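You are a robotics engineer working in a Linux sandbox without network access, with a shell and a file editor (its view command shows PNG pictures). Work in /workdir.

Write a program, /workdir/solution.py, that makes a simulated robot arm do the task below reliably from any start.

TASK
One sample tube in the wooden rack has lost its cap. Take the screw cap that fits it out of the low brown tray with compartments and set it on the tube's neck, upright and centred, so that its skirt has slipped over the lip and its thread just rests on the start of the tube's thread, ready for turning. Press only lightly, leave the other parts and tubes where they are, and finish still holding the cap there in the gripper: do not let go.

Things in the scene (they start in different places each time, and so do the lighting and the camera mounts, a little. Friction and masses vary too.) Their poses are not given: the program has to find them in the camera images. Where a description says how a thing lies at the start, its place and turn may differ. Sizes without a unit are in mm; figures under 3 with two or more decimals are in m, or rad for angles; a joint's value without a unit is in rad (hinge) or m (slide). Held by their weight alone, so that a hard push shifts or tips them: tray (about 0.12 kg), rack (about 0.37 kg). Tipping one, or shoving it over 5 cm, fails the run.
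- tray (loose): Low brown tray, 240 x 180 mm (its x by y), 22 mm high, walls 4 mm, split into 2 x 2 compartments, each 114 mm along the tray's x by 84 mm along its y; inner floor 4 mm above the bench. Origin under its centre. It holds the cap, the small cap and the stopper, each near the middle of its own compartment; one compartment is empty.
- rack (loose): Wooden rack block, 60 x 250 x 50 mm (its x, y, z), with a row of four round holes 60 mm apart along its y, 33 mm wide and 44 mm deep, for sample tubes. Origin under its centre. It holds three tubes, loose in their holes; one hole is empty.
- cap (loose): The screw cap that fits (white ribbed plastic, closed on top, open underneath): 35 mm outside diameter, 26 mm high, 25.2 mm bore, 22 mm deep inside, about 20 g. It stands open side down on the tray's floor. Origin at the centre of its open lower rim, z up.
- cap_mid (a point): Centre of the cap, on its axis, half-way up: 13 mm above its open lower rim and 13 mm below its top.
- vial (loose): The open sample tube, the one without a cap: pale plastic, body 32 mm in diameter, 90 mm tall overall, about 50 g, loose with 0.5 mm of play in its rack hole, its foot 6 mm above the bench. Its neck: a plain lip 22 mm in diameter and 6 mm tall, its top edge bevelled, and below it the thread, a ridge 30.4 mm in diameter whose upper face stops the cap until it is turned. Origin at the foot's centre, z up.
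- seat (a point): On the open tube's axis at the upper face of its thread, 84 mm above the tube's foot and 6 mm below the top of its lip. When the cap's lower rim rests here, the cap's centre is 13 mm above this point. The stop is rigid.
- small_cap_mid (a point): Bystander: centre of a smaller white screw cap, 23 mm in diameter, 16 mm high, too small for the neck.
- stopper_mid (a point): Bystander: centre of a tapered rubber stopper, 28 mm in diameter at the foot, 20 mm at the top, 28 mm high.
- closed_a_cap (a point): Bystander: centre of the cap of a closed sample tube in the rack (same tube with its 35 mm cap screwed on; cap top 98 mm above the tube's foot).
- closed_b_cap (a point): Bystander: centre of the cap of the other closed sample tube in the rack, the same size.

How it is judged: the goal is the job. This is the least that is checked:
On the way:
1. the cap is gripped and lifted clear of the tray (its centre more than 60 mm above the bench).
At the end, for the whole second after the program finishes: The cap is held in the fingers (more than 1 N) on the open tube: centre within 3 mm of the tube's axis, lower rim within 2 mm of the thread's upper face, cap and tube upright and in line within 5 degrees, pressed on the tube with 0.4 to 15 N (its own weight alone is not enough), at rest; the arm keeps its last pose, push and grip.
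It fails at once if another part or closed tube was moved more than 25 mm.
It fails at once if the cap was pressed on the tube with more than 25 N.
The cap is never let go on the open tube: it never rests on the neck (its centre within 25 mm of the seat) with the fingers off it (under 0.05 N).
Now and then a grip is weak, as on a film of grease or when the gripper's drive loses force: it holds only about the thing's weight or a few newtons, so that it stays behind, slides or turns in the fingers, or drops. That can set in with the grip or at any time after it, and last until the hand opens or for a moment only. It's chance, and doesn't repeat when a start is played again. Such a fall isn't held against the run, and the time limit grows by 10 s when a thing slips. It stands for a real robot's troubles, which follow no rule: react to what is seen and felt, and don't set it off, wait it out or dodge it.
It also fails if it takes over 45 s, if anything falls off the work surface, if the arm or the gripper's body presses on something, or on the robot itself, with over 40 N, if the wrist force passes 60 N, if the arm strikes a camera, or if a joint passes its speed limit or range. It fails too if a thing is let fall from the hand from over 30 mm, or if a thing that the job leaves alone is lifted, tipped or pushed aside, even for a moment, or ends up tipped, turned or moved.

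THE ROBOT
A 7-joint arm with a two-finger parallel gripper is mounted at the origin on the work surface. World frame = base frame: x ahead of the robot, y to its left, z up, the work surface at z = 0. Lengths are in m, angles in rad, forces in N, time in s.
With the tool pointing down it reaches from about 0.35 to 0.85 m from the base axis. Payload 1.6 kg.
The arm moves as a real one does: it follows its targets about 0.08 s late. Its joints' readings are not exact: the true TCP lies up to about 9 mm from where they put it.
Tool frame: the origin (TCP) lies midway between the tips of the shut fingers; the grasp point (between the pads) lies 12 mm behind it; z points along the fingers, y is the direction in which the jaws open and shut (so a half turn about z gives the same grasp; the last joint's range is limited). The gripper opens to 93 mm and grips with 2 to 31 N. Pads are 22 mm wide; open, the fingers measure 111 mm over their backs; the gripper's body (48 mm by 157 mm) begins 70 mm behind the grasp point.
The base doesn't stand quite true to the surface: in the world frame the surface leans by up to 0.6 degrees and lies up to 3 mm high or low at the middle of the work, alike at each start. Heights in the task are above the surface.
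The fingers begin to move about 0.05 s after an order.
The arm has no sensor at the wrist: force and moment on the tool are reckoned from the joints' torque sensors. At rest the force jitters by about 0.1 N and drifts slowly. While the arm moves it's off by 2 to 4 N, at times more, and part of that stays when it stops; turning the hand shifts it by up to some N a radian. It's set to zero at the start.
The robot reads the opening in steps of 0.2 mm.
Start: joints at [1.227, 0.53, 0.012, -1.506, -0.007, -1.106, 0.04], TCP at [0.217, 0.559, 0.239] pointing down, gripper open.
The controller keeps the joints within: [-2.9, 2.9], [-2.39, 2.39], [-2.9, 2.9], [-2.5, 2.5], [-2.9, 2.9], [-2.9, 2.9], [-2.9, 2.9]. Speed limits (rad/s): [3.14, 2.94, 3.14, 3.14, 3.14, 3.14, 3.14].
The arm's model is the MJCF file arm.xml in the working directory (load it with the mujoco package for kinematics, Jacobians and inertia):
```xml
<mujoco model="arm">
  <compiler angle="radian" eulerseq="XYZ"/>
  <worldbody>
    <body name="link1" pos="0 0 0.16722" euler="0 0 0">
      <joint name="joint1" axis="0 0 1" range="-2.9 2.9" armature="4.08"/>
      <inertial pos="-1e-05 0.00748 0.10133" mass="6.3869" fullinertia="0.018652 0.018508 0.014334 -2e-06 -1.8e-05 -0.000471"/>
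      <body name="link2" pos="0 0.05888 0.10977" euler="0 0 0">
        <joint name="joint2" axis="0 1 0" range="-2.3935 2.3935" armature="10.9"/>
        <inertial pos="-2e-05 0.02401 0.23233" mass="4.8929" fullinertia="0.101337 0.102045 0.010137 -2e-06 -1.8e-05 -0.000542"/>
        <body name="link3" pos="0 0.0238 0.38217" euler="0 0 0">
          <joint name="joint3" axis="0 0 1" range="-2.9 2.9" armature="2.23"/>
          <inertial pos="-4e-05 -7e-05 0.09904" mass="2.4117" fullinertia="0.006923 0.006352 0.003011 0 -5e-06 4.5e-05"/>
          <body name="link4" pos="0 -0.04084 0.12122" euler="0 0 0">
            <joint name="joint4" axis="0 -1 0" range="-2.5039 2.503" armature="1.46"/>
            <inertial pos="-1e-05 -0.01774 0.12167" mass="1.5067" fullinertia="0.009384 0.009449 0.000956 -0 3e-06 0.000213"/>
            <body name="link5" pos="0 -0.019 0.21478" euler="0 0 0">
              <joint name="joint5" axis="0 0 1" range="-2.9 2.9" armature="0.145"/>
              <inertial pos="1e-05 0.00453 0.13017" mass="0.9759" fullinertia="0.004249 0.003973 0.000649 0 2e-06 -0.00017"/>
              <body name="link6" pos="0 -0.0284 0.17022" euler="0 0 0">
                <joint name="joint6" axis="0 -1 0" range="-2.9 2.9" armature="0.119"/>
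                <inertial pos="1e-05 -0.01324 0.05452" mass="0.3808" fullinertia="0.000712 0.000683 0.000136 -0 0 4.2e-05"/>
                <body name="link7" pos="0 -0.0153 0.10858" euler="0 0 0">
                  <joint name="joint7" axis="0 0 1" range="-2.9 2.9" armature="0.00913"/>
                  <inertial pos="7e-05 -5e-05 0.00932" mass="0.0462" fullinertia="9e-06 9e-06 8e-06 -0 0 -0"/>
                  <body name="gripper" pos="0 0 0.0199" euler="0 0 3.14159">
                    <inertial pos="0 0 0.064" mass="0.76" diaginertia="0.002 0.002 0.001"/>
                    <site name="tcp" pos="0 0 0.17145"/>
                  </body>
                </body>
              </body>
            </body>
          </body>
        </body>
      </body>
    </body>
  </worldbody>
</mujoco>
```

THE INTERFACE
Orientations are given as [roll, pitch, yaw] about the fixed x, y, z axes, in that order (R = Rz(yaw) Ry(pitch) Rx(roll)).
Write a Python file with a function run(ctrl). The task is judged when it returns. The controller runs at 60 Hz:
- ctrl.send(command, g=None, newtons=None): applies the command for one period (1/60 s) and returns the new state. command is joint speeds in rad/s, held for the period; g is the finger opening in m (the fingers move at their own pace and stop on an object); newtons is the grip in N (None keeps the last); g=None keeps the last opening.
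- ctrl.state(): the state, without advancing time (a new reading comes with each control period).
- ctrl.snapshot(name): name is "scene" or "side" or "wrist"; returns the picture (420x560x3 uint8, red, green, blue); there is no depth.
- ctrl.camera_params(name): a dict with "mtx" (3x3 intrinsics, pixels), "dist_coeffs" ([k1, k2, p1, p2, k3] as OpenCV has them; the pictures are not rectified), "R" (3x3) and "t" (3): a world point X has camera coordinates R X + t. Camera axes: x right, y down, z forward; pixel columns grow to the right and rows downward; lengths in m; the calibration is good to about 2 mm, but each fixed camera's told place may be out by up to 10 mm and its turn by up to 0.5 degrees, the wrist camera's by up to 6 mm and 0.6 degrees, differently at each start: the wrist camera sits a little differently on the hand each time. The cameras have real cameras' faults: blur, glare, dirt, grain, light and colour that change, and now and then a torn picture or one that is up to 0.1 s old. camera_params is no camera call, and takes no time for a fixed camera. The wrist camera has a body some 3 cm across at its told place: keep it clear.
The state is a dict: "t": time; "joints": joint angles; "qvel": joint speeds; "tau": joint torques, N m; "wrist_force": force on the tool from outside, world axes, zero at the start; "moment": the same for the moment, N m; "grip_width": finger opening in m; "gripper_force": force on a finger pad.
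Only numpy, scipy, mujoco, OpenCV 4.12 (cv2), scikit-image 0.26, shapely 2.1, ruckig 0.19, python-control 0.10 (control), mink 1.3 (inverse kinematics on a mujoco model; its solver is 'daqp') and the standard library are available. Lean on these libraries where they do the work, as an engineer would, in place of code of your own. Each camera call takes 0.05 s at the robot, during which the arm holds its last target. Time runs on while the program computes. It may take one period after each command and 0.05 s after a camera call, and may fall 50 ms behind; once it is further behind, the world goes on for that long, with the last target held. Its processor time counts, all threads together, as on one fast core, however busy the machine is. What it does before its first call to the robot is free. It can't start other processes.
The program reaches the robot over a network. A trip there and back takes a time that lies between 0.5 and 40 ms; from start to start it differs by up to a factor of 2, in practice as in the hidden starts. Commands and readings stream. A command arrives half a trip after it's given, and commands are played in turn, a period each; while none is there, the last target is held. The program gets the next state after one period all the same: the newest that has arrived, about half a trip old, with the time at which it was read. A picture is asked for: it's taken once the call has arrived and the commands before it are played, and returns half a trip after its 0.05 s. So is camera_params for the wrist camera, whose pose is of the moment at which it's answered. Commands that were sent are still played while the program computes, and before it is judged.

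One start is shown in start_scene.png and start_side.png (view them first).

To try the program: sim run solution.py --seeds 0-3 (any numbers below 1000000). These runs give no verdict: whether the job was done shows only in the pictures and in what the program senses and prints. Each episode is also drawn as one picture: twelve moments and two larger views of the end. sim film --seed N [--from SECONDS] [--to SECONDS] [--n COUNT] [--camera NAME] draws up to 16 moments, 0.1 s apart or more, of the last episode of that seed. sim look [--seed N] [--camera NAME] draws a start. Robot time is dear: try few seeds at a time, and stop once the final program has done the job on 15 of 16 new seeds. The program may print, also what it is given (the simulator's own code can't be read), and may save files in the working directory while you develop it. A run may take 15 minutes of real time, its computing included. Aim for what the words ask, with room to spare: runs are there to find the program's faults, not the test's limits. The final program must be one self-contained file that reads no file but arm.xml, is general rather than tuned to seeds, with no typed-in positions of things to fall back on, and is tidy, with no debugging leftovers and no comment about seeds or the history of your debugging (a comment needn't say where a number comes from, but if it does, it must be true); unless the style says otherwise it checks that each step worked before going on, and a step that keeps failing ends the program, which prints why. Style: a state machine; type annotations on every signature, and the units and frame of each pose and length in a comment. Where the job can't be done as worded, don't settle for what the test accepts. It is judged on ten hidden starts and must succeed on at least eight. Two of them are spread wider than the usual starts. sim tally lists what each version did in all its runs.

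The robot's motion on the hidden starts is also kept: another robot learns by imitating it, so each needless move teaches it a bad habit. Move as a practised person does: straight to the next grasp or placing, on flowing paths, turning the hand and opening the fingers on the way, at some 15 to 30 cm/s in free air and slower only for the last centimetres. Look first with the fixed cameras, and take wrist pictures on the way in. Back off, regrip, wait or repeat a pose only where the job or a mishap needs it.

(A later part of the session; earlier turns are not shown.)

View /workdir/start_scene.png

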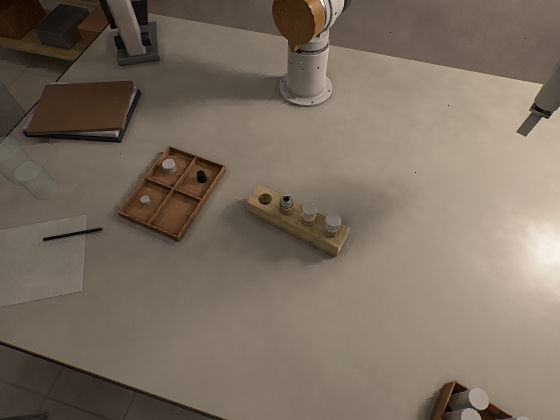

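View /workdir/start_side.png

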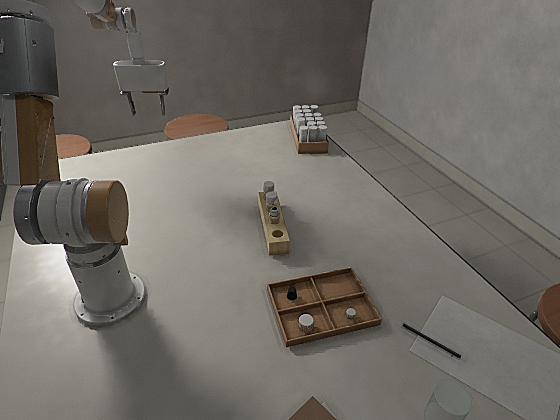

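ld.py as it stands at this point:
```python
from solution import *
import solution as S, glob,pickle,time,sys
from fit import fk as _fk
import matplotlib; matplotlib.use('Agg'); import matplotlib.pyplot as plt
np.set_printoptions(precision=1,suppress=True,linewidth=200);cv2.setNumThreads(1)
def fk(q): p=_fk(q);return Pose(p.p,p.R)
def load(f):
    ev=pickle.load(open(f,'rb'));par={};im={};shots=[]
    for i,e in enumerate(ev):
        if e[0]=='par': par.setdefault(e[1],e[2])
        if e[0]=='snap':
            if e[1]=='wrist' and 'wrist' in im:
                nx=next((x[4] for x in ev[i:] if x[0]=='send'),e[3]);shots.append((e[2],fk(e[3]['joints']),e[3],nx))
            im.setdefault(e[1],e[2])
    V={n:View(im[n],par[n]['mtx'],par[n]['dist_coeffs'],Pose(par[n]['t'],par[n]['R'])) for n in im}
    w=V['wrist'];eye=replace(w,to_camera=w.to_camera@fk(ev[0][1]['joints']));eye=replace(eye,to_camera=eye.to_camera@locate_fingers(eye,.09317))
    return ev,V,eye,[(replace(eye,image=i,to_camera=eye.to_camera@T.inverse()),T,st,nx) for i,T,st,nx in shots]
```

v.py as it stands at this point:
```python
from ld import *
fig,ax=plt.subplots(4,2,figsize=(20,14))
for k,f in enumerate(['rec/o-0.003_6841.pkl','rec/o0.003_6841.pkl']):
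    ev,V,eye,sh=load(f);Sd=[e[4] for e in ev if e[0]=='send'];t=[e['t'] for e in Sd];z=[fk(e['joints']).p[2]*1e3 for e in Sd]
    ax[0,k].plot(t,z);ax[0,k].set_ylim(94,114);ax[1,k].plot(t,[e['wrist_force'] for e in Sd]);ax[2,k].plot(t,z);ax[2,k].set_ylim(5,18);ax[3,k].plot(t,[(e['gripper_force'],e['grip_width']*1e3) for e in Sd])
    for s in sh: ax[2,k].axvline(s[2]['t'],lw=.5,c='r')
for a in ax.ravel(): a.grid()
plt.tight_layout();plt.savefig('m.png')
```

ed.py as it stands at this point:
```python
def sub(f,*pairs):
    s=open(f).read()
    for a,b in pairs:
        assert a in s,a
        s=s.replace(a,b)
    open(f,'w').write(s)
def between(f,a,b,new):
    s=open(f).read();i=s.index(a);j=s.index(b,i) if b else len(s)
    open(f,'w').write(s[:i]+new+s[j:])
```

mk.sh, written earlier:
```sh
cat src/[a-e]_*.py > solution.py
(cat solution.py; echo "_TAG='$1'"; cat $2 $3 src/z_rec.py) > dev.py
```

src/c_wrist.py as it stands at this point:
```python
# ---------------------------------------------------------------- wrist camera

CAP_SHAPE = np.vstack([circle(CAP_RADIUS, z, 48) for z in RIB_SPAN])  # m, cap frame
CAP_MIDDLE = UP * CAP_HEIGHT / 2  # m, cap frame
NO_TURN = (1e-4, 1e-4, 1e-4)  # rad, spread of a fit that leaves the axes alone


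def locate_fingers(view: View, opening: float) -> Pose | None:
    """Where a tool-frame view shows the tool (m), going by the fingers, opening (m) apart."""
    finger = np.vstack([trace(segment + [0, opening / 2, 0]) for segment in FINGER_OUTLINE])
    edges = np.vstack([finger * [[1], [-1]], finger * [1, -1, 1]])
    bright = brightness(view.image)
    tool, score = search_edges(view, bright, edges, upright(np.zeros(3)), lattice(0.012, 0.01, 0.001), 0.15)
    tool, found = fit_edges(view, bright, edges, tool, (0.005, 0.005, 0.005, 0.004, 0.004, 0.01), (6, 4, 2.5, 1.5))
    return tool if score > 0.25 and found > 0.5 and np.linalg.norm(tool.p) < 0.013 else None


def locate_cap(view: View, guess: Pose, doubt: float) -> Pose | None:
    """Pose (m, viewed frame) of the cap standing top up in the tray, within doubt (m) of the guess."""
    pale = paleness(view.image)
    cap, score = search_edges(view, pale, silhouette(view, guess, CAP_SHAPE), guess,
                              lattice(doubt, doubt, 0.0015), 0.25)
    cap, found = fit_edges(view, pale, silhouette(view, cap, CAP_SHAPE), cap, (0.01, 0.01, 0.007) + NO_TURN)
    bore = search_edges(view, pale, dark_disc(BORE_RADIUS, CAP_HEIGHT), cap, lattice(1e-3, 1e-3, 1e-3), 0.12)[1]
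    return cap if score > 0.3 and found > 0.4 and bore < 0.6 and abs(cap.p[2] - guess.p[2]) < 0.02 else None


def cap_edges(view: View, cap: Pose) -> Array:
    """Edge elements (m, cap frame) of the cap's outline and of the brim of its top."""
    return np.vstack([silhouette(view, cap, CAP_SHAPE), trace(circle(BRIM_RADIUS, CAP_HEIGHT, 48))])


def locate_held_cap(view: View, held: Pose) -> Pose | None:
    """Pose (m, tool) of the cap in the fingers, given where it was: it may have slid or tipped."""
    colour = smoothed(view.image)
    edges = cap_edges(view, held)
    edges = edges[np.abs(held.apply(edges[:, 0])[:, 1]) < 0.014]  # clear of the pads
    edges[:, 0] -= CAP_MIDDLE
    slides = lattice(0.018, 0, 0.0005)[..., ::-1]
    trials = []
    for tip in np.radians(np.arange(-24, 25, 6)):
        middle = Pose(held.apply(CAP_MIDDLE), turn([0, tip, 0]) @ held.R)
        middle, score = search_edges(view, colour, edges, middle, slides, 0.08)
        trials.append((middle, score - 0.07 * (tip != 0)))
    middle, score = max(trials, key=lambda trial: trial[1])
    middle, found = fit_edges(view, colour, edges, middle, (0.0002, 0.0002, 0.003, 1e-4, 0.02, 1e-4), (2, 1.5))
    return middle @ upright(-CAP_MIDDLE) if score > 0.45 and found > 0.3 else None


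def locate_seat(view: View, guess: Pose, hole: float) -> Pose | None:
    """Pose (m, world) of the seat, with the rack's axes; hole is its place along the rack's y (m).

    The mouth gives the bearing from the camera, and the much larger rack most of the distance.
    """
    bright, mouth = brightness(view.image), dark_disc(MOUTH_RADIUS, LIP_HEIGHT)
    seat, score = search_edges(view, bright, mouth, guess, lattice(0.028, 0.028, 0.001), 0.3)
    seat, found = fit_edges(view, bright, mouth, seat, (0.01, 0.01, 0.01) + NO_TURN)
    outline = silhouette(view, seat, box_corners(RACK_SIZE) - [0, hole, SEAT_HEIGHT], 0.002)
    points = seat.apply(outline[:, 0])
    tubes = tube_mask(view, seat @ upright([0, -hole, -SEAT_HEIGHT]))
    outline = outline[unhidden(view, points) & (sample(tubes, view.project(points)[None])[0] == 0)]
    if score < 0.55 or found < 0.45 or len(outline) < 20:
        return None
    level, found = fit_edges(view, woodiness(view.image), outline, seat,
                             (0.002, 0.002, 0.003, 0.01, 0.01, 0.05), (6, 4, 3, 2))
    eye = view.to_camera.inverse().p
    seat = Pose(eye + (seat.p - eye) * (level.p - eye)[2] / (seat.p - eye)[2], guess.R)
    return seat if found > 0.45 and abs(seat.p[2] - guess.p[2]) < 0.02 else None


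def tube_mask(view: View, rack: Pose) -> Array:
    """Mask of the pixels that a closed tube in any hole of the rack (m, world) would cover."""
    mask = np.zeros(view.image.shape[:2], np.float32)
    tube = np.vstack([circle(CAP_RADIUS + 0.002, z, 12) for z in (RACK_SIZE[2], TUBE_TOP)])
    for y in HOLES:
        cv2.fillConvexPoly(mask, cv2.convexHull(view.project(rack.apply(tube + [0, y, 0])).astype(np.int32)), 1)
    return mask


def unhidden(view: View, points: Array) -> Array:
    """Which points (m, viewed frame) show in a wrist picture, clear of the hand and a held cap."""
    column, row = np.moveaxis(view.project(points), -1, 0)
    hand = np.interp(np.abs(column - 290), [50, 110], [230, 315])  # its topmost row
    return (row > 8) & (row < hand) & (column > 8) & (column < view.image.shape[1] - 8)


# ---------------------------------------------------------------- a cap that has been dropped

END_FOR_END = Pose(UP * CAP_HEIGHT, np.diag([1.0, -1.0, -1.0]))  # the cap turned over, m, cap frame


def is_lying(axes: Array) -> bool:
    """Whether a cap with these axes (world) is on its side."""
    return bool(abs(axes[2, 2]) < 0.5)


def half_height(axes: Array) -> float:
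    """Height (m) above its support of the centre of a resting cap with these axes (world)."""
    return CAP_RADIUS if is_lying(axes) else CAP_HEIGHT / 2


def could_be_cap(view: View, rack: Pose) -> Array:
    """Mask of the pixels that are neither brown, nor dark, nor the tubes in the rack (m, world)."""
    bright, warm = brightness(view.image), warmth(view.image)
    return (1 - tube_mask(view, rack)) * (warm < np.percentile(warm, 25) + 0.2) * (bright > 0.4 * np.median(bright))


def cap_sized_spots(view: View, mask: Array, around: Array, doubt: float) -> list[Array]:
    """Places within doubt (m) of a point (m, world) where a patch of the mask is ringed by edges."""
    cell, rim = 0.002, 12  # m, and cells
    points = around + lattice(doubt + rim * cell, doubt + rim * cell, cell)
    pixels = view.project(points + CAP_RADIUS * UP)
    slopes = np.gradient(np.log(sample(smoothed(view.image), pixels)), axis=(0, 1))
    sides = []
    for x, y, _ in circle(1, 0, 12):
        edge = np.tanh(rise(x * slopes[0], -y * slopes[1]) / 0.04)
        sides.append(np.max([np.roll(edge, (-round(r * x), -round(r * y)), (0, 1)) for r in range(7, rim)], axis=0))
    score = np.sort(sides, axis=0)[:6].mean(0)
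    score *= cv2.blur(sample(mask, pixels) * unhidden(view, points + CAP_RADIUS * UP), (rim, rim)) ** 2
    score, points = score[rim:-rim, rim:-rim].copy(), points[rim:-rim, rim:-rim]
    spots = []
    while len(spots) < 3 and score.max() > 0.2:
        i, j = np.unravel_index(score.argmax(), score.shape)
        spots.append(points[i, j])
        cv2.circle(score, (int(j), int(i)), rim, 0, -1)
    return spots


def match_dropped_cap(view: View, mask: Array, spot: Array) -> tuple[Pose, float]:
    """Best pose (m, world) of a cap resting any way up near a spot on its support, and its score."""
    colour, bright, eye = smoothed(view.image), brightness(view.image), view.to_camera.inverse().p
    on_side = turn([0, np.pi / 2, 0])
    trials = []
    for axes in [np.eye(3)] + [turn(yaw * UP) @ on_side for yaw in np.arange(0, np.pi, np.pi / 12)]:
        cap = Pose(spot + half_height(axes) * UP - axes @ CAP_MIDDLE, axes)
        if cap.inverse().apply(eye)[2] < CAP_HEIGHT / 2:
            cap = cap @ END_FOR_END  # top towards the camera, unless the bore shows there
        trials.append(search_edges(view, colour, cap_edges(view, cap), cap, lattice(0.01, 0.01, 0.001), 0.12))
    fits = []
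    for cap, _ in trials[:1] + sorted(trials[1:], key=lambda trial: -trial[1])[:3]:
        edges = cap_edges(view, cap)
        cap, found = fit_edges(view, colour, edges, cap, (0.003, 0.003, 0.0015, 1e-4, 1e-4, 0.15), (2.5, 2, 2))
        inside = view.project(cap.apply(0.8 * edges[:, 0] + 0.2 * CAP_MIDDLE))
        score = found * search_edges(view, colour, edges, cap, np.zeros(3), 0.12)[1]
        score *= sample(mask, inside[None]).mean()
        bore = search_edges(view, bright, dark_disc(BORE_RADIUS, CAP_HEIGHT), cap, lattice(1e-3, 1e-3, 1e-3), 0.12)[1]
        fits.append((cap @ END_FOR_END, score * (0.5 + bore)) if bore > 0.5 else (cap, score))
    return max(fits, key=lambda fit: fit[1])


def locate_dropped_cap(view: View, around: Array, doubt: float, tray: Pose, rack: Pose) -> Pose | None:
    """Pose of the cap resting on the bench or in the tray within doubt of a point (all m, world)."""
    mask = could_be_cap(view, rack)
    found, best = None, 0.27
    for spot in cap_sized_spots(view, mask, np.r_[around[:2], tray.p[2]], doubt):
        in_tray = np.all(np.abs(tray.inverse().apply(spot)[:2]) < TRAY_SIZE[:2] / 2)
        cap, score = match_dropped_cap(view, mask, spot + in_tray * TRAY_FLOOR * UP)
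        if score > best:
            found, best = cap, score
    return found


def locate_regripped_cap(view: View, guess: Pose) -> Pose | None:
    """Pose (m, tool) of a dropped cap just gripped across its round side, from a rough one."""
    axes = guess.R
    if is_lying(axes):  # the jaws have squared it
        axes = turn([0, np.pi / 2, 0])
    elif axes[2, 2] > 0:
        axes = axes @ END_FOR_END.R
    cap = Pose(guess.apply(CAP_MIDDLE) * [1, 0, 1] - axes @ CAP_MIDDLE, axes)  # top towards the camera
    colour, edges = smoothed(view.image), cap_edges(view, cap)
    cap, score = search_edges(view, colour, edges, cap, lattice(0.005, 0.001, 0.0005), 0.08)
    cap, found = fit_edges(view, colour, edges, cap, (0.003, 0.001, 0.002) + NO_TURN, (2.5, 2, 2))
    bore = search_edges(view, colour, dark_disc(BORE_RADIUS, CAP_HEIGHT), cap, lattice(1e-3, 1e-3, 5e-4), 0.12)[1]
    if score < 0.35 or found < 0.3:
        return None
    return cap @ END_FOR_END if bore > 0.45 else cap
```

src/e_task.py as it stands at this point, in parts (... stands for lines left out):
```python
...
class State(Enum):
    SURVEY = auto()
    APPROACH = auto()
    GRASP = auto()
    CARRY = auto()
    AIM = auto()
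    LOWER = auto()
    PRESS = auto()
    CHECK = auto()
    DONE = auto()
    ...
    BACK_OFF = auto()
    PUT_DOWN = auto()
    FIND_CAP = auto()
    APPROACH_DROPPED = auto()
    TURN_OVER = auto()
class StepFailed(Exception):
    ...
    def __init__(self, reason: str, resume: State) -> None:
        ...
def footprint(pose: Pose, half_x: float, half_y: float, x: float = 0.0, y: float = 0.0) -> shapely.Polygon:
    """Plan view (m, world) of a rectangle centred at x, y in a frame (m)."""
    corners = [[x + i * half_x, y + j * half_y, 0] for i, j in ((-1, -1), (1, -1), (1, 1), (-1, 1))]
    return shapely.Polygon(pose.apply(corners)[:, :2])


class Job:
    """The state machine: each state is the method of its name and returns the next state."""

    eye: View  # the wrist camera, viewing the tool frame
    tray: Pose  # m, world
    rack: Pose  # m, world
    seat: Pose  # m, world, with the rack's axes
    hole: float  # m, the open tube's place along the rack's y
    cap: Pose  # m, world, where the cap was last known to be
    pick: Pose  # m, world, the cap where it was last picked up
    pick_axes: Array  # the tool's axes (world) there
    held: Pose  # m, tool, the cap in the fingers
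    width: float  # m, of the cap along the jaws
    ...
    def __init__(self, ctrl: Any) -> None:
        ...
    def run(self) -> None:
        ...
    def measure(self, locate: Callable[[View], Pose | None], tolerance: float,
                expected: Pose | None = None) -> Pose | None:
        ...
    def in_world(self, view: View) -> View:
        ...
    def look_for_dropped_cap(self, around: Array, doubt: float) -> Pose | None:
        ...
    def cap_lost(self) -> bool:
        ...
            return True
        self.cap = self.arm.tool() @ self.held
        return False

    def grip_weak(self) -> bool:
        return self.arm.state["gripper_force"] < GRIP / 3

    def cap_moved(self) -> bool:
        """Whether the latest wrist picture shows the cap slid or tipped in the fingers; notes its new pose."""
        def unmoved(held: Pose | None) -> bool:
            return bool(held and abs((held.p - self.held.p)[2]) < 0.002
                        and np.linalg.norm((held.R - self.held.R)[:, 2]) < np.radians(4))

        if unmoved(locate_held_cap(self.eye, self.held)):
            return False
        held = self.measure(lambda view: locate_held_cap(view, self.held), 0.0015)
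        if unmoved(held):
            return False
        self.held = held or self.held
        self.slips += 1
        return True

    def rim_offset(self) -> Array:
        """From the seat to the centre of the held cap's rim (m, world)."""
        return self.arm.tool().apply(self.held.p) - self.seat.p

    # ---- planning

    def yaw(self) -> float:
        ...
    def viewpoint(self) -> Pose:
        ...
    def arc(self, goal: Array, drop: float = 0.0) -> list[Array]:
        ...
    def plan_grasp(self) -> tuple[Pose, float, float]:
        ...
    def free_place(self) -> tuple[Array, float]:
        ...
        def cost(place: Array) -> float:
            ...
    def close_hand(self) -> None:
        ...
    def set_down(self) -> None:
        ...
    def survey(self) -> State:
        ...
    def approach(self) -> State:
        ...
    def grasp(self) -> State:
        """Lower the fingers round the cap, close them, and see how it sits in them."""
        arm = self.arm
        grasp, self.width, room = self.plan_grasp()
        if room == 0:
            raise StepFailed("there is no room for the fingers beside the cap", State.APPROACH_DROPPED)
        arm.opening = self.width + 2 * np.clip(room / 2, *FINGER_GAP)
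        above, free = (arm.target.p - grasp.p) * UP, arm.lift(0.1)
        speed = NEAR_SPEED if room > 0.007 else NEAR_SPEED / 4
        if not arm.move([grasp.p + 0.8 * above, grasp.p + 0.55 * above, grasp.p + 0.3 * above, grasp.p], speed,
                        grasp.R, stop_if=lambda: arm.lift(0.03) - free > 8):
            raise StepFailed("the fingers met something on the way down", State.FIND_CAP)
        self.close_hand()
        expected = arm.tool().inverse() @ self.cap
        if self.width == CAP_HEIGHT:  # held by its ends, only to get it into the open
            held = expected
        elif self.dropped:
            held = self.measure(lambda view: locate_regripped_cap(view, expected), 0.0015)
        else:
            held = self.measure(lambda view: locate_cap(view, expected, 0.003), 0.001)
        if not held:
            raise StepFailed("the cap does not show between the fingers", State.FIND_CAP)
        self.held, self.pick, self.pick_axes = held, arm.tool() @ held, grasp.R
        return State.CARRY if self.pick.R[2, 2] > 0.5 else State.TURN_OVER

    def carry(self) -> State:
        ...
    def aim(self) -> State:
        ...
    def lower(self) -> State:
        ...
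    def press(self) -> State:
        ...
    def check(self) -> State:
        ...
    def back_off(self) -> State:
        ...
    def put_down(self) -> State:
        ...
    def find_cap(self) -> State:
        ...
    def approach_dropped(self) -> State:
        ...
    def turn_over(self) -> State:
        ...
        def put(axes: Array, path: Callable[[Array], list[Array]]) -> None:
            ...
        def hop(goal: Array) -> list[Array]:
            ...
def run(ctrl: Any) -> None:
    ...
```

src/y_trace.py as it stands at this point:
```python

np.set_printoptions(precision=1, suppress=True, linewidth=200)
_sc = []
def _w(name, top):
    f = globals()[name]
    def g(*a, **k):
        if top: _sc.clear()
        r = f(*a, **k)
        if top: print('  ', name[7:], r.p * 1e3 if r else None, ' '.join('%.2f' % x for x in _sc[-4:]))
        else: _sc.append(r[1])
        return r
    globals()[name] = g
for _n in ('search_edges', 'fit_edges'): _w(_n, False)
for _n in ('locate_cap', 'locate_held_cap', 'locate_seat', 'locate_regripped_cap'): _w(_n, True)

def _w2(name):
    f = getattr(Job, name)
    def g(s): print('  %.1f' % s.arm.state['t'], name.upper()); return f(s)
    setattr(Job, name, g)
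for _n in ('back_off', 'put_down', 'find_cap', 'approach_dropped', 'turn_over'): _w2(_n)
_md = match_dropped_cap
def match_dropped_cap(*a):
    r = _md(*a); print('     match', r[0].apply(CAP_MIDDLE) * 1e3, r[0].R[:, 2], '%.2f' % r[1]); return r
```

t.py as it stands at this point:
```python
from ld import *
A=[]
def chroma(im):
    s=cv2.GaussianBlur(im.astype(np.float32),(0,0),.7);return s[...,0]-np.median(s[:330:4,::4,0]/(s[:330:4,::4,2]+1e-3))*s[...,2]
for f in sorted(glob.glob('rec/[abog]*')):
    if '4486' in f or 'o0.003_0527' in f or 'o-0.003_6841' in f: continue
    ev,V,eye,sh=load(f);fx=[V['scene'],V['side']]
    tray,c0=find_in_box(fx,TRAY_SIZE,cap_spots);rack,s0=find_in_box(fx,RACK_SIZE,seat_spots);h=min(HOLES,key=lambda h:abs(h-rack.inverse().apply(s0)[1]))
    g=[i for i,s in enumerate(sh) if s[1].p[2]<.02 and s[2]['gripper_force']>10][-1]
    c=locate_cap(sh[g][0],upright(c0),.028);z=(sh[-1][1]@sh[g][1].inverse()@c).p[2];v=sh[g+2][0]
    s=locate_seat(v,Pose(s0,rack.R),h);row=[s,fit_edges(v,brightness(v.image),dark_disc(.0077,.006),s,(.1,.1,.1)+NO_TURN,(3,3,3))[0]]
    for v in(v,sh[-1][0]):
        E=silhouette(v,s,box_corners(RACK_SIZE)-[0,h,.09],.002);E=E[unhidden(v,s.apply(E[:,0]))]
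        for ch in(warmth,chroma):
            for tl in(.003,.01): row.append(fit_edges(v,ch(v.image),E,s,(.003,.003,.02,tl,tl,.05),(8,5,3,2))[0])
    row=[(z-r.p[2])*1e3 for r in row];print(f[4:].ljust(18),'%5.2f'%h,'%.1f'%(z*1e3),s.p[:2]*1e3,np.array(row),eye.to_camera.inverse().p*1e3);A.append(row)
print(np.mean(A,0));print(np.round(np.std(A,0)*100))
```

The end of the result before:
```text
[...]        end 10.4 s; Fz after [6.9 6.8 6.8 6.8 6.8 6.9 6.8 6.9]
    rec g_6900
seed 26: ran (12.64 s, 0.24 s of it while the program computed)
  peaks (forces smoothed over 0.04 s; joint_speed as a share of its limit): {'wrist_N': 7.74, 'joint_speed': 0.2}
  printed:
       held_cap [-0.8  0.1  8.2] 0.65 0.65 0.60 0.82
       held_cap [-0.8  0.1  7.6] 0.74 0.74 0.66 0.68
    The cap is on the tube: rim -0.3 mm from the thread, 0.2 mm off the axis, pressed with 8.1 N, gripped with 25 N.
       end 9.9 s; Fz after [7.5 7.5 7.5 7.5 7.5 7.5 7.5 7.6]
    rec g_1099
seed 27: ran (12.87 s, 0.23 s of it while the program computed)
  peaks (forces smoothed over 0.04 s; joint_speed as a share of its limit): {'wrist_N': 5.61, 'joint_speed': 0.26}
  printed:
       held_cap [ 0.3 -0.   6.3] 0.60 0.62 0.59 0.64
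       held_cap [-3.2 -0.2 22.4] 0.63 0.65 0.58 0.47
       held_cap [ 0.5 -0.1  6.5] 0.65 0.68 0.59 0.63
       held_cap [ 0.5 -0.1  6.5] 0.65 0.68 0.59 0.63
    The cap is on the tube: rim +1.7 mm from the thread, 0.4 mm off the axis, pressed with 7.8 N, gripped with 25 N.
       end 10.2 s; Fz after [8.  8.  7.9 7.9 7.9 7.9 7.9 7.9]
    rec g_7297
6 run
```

```bash
cd /workdir; cat > v.py <<'E'
from ld import *
fig,ax=plt.subplots(3,4,figsize=(20,16))
for r,k in zip(ax,('3896','2232','7297')):
    ev,V,eye,sh=load(f'rec/g_{k}.pkl');g=[i for i,s in enumerate(sh) if s[1].p[2]<.02 and s[2]['gripper_force']>10][1]
    h=locate_cap(replace(eye,image=sh[g][0].image),Pose(np.array([0,0,.007]),np.diag([1.,-1,-1])),.003);print(k,h.p*1e3,[s[2]['grip_width'] for s in sh[g:g+4]])
    for a,i in zip(r,(g-2,g,g+2,g+3)):
        v=replace(eye,image=sh[i][0].image);a.imshow(v.image,interpolation='bicubic');a.axis((235,345,325,195))
        if i<g: continue
        x=locate_held_cap(v,h);a.plot(*v.project(h.apply(cap_edges(v,h)[:,0])).T,'r.',ms=1.5);a.plot(*v.project(x.apply(cap_edges(v,x)[:,0])).T,'b.',ms=1.5);a.set_title('%s %.1f'%(x.p*1e3,(x.R-h.R)[0,2]*57))
plt.tight_layout();plt.savefig('m.png')
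E
python v.py
```

View /workdir/m.png

```text
3896 [ 0.1 -0.   5.5] [0.03388, 0.03388, 0.03388, 0.03388]
2232 [-0.5  0.   7.3] [0.034364, 0.034364, 0.034364, 0.034364]
7297 [ 0.7 -0.2  4.5] [0.034848, 0.034848, 0.034848, 0.034848]
```

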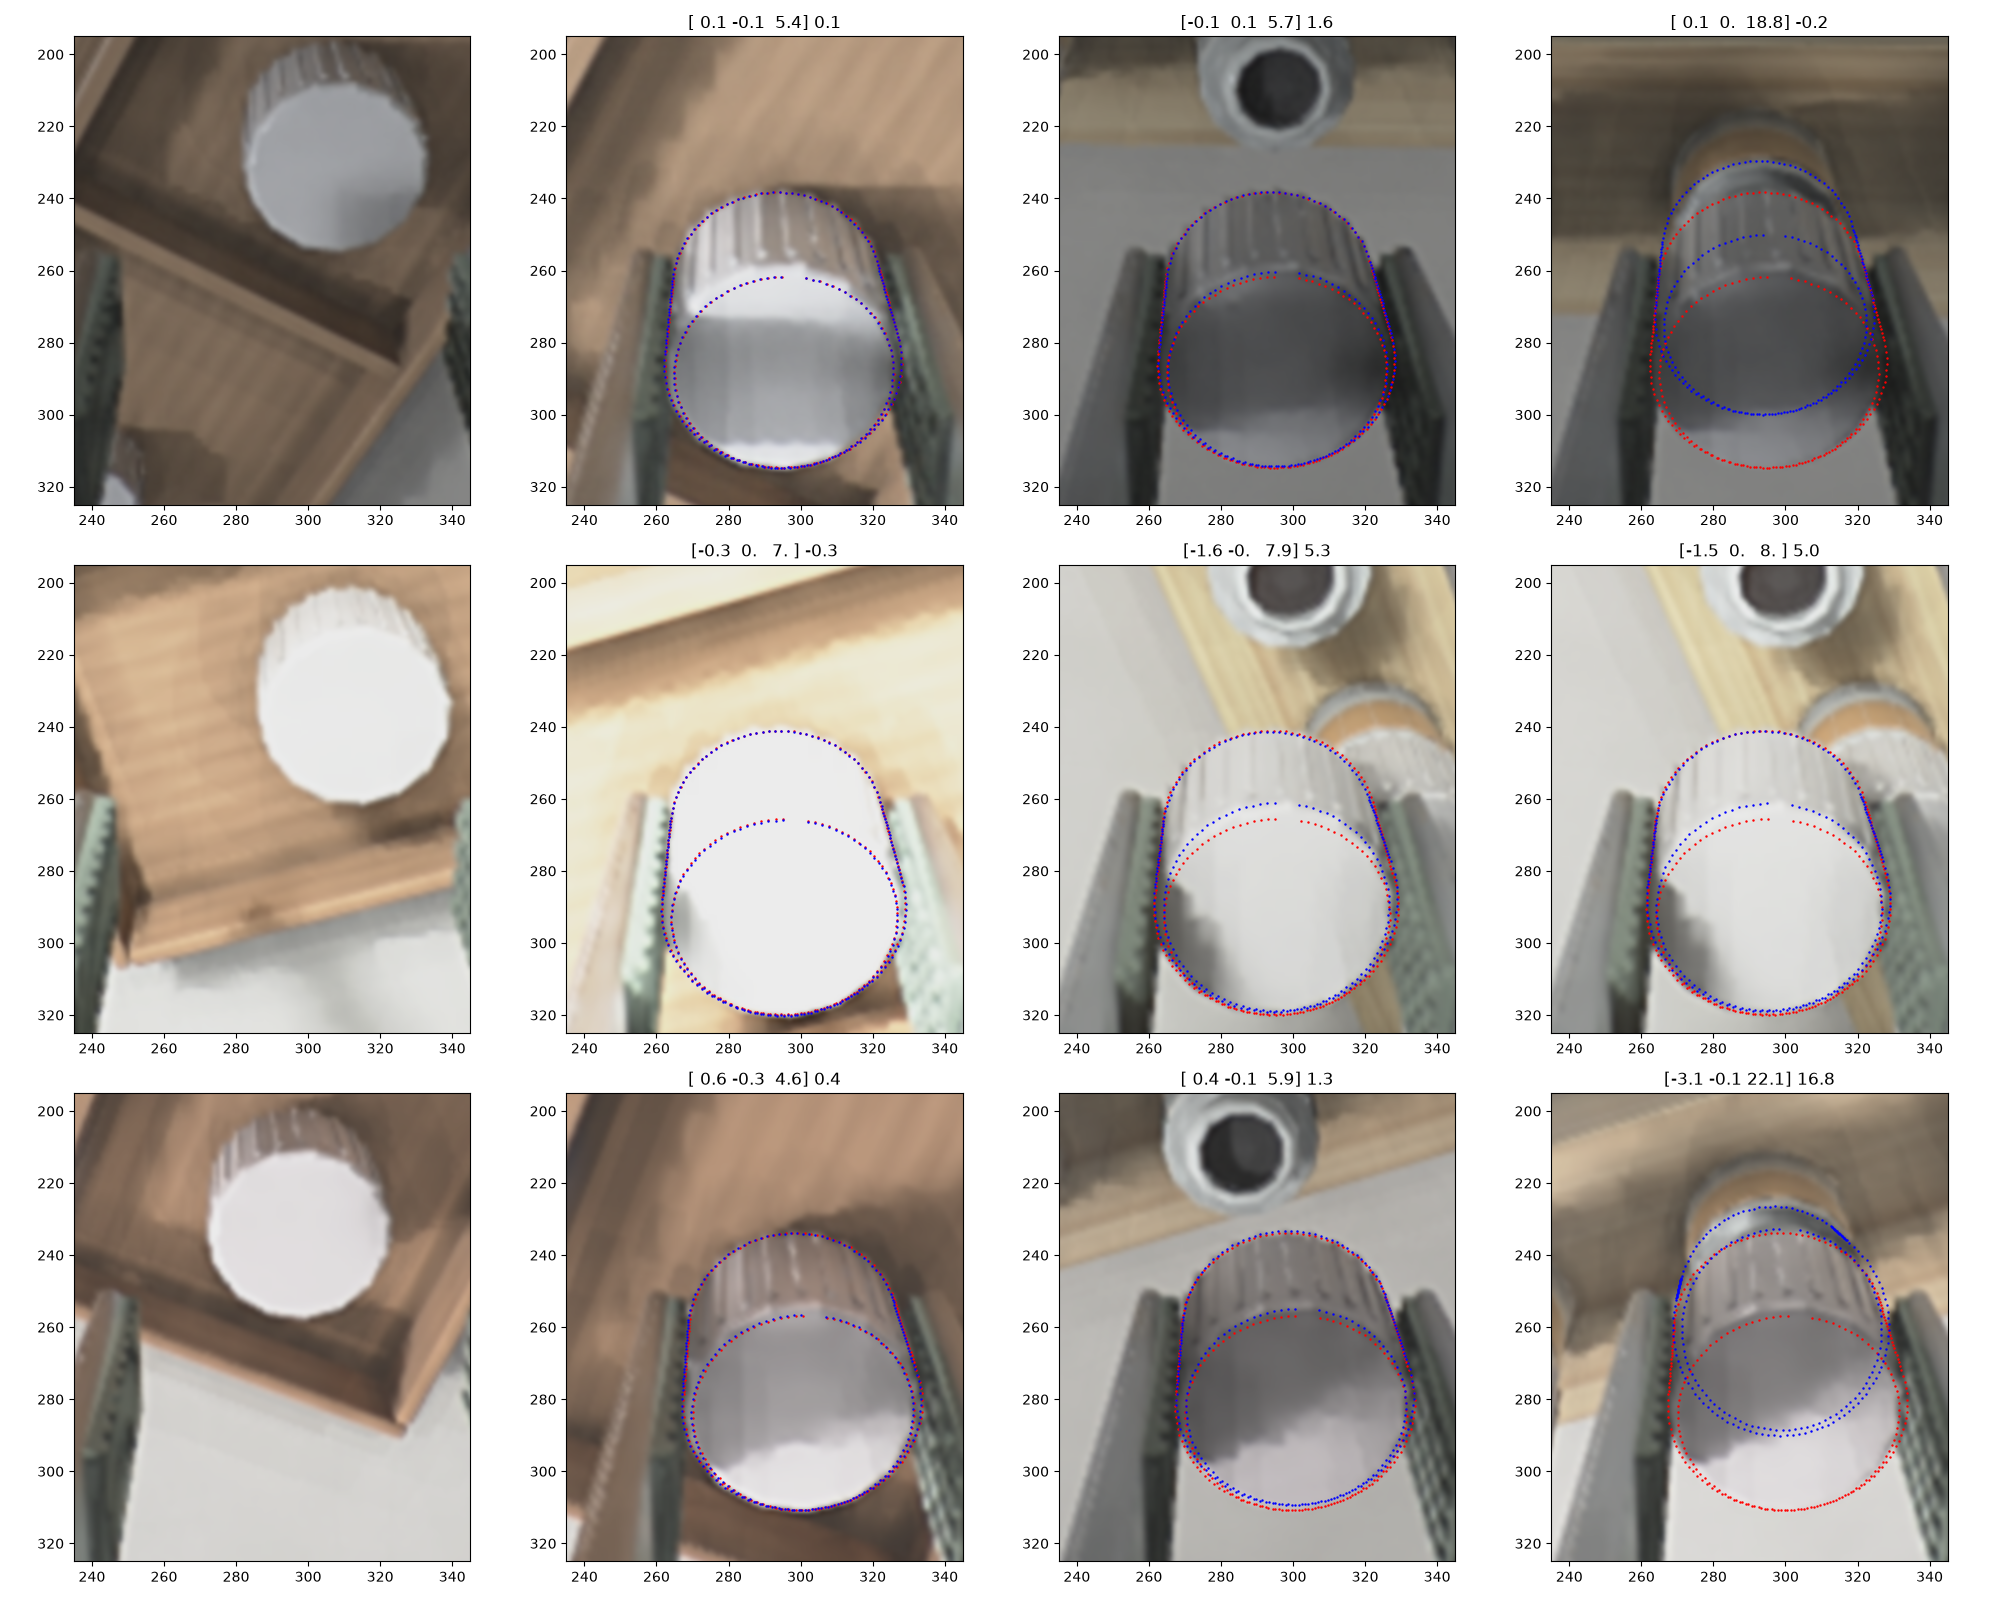

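```bash
cd /workdir; python - <<'E'
from ed import *
between('src/a_head.py',"BRIM_RADIUS","BORE_RADIUS","BRIM = (0.017, 0.025)  # radius and height of the line that the bevel round the cap's top shows\n")
sub('src/c_wrist.py',("circle(BRIM_RADIUS, CAP_HEIGHT, 48)","circle(*BRIM, 48)"))
between('src/c_wrist.py','def locate_held_cap','def locate_seat','''def track_held_cap(view: View, before: Array, held: Pose) -> Pose:
    """Pose (m, tool) of the cap in the fingers, where it may have slid or tipped.

    held is its pose in the picture before. Both its outline and the marks on its side must fit.
    """
    def marks(image: Array, points: Array) -> Array:
        values = np.tanh(sample(cv2.Sobel(np.log(brightness(image)), -1, 0, 1), view.project(points)) / 0.2)
        values -= values.mean(1, keepdims=True)
        return values / (np.linalg.norm(values, axis=1, keepdims=True) + 1.0)

    side = np.vstack([circle(CAP_RADIUS, z, 60) for z in np.linspace(0.015, 0.028, 11)])
    side = side[(side @ held.R.T)[:, 0] > 0.011]  # facing the camera
    known = marks(before, held.apply(side)[None])[0]
    edges = cap_edges(view, held)
    edges = edges[np.abs(held.apply(edges[:, 0])[:, 1]) < 0.014][::3]  # clear of the pads
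    across = 1.5 * edge_pixels(view, held, edges)[1]

    slides, tips = (grid.ravel() for grid in np.meshgrid(
        np.arange(-28, 29) * 0.0006, np.radians([-20, -14, -9, -6, -4, -2, 0, 2, 4, 6, 9, 14, 20])))  # m, rad
    axes = Rotation.from_rotvec(np.outer(tips, [0, 1, 0])).as_matrix() @ held.R
    rims = held.apply(CAP_MIDDLE) + np.outer(slides, [0, 0, 1]) - axes @ CAP_MIDDLE
    colour, at = np.log(smoothed(view.image)), view.project(edges[:, 0] @ axes.swapaxes(1, 2) + rims[:, None])
    scores = (np.tanh(rise(sample(colour, at + across), sample(colour, at - across)) / 0.06).mean(1)
              + marks(view.image, side @ axes.swapaxes(1, 2) + rims[:, None]) @ known
              - 0.15 * np.tanh(np.abs(slides) / 0.004 + np.abs(tips) / 0.08))  # it takes evidence to move it
    return Pose(rims[scores.argmax()], axes[scores.argmax()])


''')
between('src/e_task.py',"    def cap_moved","    def rim_offset",'''    def cap_moved(self) -> bool:
        """Whether the latest wrist picture shows the cap slid or tipped in the fingers; notes its new pose."""
        def track(view: View) -> Pose:
            return track_held_cap(view, self.held_image, self.held)

        def differs(held: Pose | None) -> bool:
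            return bool(not held or abs((held.p - self.held.p)[2]) > 0.0015
                        or np.linalg.norm((held.R - self.held.R)[:, 2]) > np.radians(3))

        moved = differs(track(self.eye)) and differs(held := self.measure(track, 0.001))
        if moved:
            self.held = held or self.held
            self.slips += 1
        self.held_image = self.eye.image
        return moved

''')
sub('src/e_task.py',("    width: float  #","    held_image: Array  # the wrist picture that last showed it so\n    width: float  #"),
("        self.held, self.pick, self.pick_axes = held, arm.tool() @ held, grasp.R\n","        self.held, self.held_image = held, self.eye.image\n        self.pick, self.pick_axes = arm.tool() @ held, grasp.R\n"))
sub('src/y_trace.py',("'locate_held_cap', ",""))
open('src/y_trace.py','a').write('''
_th = track_held_cap
def track_held_cap(v, b, h):
    r = _th(v, b, h); print('     track %.1f mm %.0f deg' % ((r.p - h.p)[2] * 1e3, (r.R - h.R)[0, 2] * 57), h.p * 1e3); return r
''')
E
sh mk.sh h src/y_trace.py
cat > t2.py <<'E'
from ld import *
B=[]
for f in sorted(glob.glob('rec/[abog]*')):
    if '4486' in f: continue
    ev,V,eye,sh=load(f);out=[];h=None
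    for v,T,st,_ in sh:
        v=replace(eye,image=v.image)
        if st['gripper_force']<5: continue
        if T.p[2]<.02: h=locate_cap(v,Pose(np.array([0,0,.004 if 'a_' in f else .007]),np.diag([1.,-1,-1])),.005);b=v.image;out.append('|');new=True;continue
        if new:
            x=locate_regripped_cap(v,h);new=False
            if x: B.append(np.r_[(x.apply(CAP_MIDDLE)-h.apply(CAP_MIDDLE))*1e3,x.R[2,2]])
            else: print('regrip none')
        t=time.process_time();x=track_held_cap(v,b,h);t=time.process_time()-t;d,a=(x.p-h.p)[2]*1e3,(x.R-h.R)[0,2]*57;out.append('%.1f/%.0f'%(d,a));b=v.image
        if abs(d)>1.5 or abs(a)>3: h=x;out[-1]+='*'
    print(f[4:],*out)
print(t,np.array(B).T,np.mean(B,0),np.std(B,0))
E
python t2.py
```

```text
a_5397.pkl | 0.6/0 -0.0/0 -0.0/0
a_6652.pkl | 0.0/0 0.0/0 0.0/0
a_9831.pkl | 0.0/0 0.0/0 0.0/0
b_3778.pkl | 0.0/0 0.0/0 0.0/0 0.0/0
b_3829.pkl | 0.0/0 0.0/0 0.0/0 0.0/0
b_5313.pkl | 0.6/0 0.0/0 0.0/0 0.0/0
b_5744.pkl | 0.0/0 0.0/0 0.0/0 0.0/0
b_9469.pkl | 0.0/0 0.0/0 -0.6/0 0.0/0
g_0934.pkl | | 0.0/0 0.0/0 0.0/0 0.0/0
g_1099.pkl | | 0.0/0 0.0/0 0.0/0 0.0/0
g_2232.pkl | | 0.6/0 0.0/0 0.0/0 0.0/0 | | 0.6/0 0.0/0 0.0/0 0.0/0 | | 0.0/0 0.0/0 0.0/0 0.0/0 | | | | 0.0/0 0.0/0 0.0/0 0.0/0 0.0/0
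g_3896.pkl | | 0.0/0 0.0/0 0.0/0 0.0/0 0.0/0 0.0/0 0.0/0 | | 0.0/0 0.0/0 0.0/0 0.0/0
g_6900.pkl | | 0.0/0 0.0/0 0.0/0 0.0/0
g_7297.pkl | | 0.0/0 0.0/0 0.0/0 0.0/0 0.0/0 0.0/0
o-0.003_0527.pkl | 0.0/0 0.0/0 0.0/0 0.0/0
o-0.003_6841.pkl | 0.6/0 0.0/0 -1.2/-2 -0.6/0 -0.6/0 -2.4/2* 0.0/0 | 0.0/0 0.0/0 0.6/0 0.0/0
o0.003_0527.pkl | 0.0/0 0.0/0 -0.0/2 0.0/0 0.0/0 -0.0/-2 | 0.0/0 0.0/0 -0.6/2 0.0/0 0.0/0 -0.6/0 | -0.0/0 -0.0/0 -0.6/2 -0.0/0 -0.0/0 -0.6/0 | 0.0/0 0.0/0 0.0/0 0.0/0
o0.003_6841.pkl | 0.0/0 0.0/0 1.2/0 -0.0/-2 0.0/0 0.0/0 0.0/0
0.01614422599999976 [[-0.  -0.   0.9 -0.   0.1  0.4  0.2 -0.1 -0.1  0.5  0.7  0.2  0.4  0.4 -0.1 -0.1 -0.6 -0.6 -0.5  0.8  0.7 -0.3 -0.1 -0.1  0.   0.1]
 [-0.5 -0.1 -0.6  0.  -0.5 -0.2  0.2 -0.2 -0.2 -0.3 -0.7 -0.3 -0.3 -0.1 -0.  -0.   0.2  0.1 -0.3 -0.8 -0.7 -0.3 -0.1 -0.1 -0.1 -0.5]
 [ 0.8  0.4 -1.   0.7  0.3  0.2 -0.5  0.7  0.5  0.  -0.2  0.4  0.2 -0.   0.4  0.3  1.7  0.8  1.4 -0.1 -0.5  1.2  0.9  0.8  0.5  0.5]
 [-1.  -1.  -1.  -1.  -1.  -1.  -1.  -1.  -1.  -1.  -1.  -1.  -1.  -1.  -1.  -1.  -1.  -1.  -1.  -1.  -1.  -1.  -1.  -1.  -1.  -1. ]] [ 0.1 -0.2  0.4 -1. ] [0.4 0.3 0.6 0. ]
```

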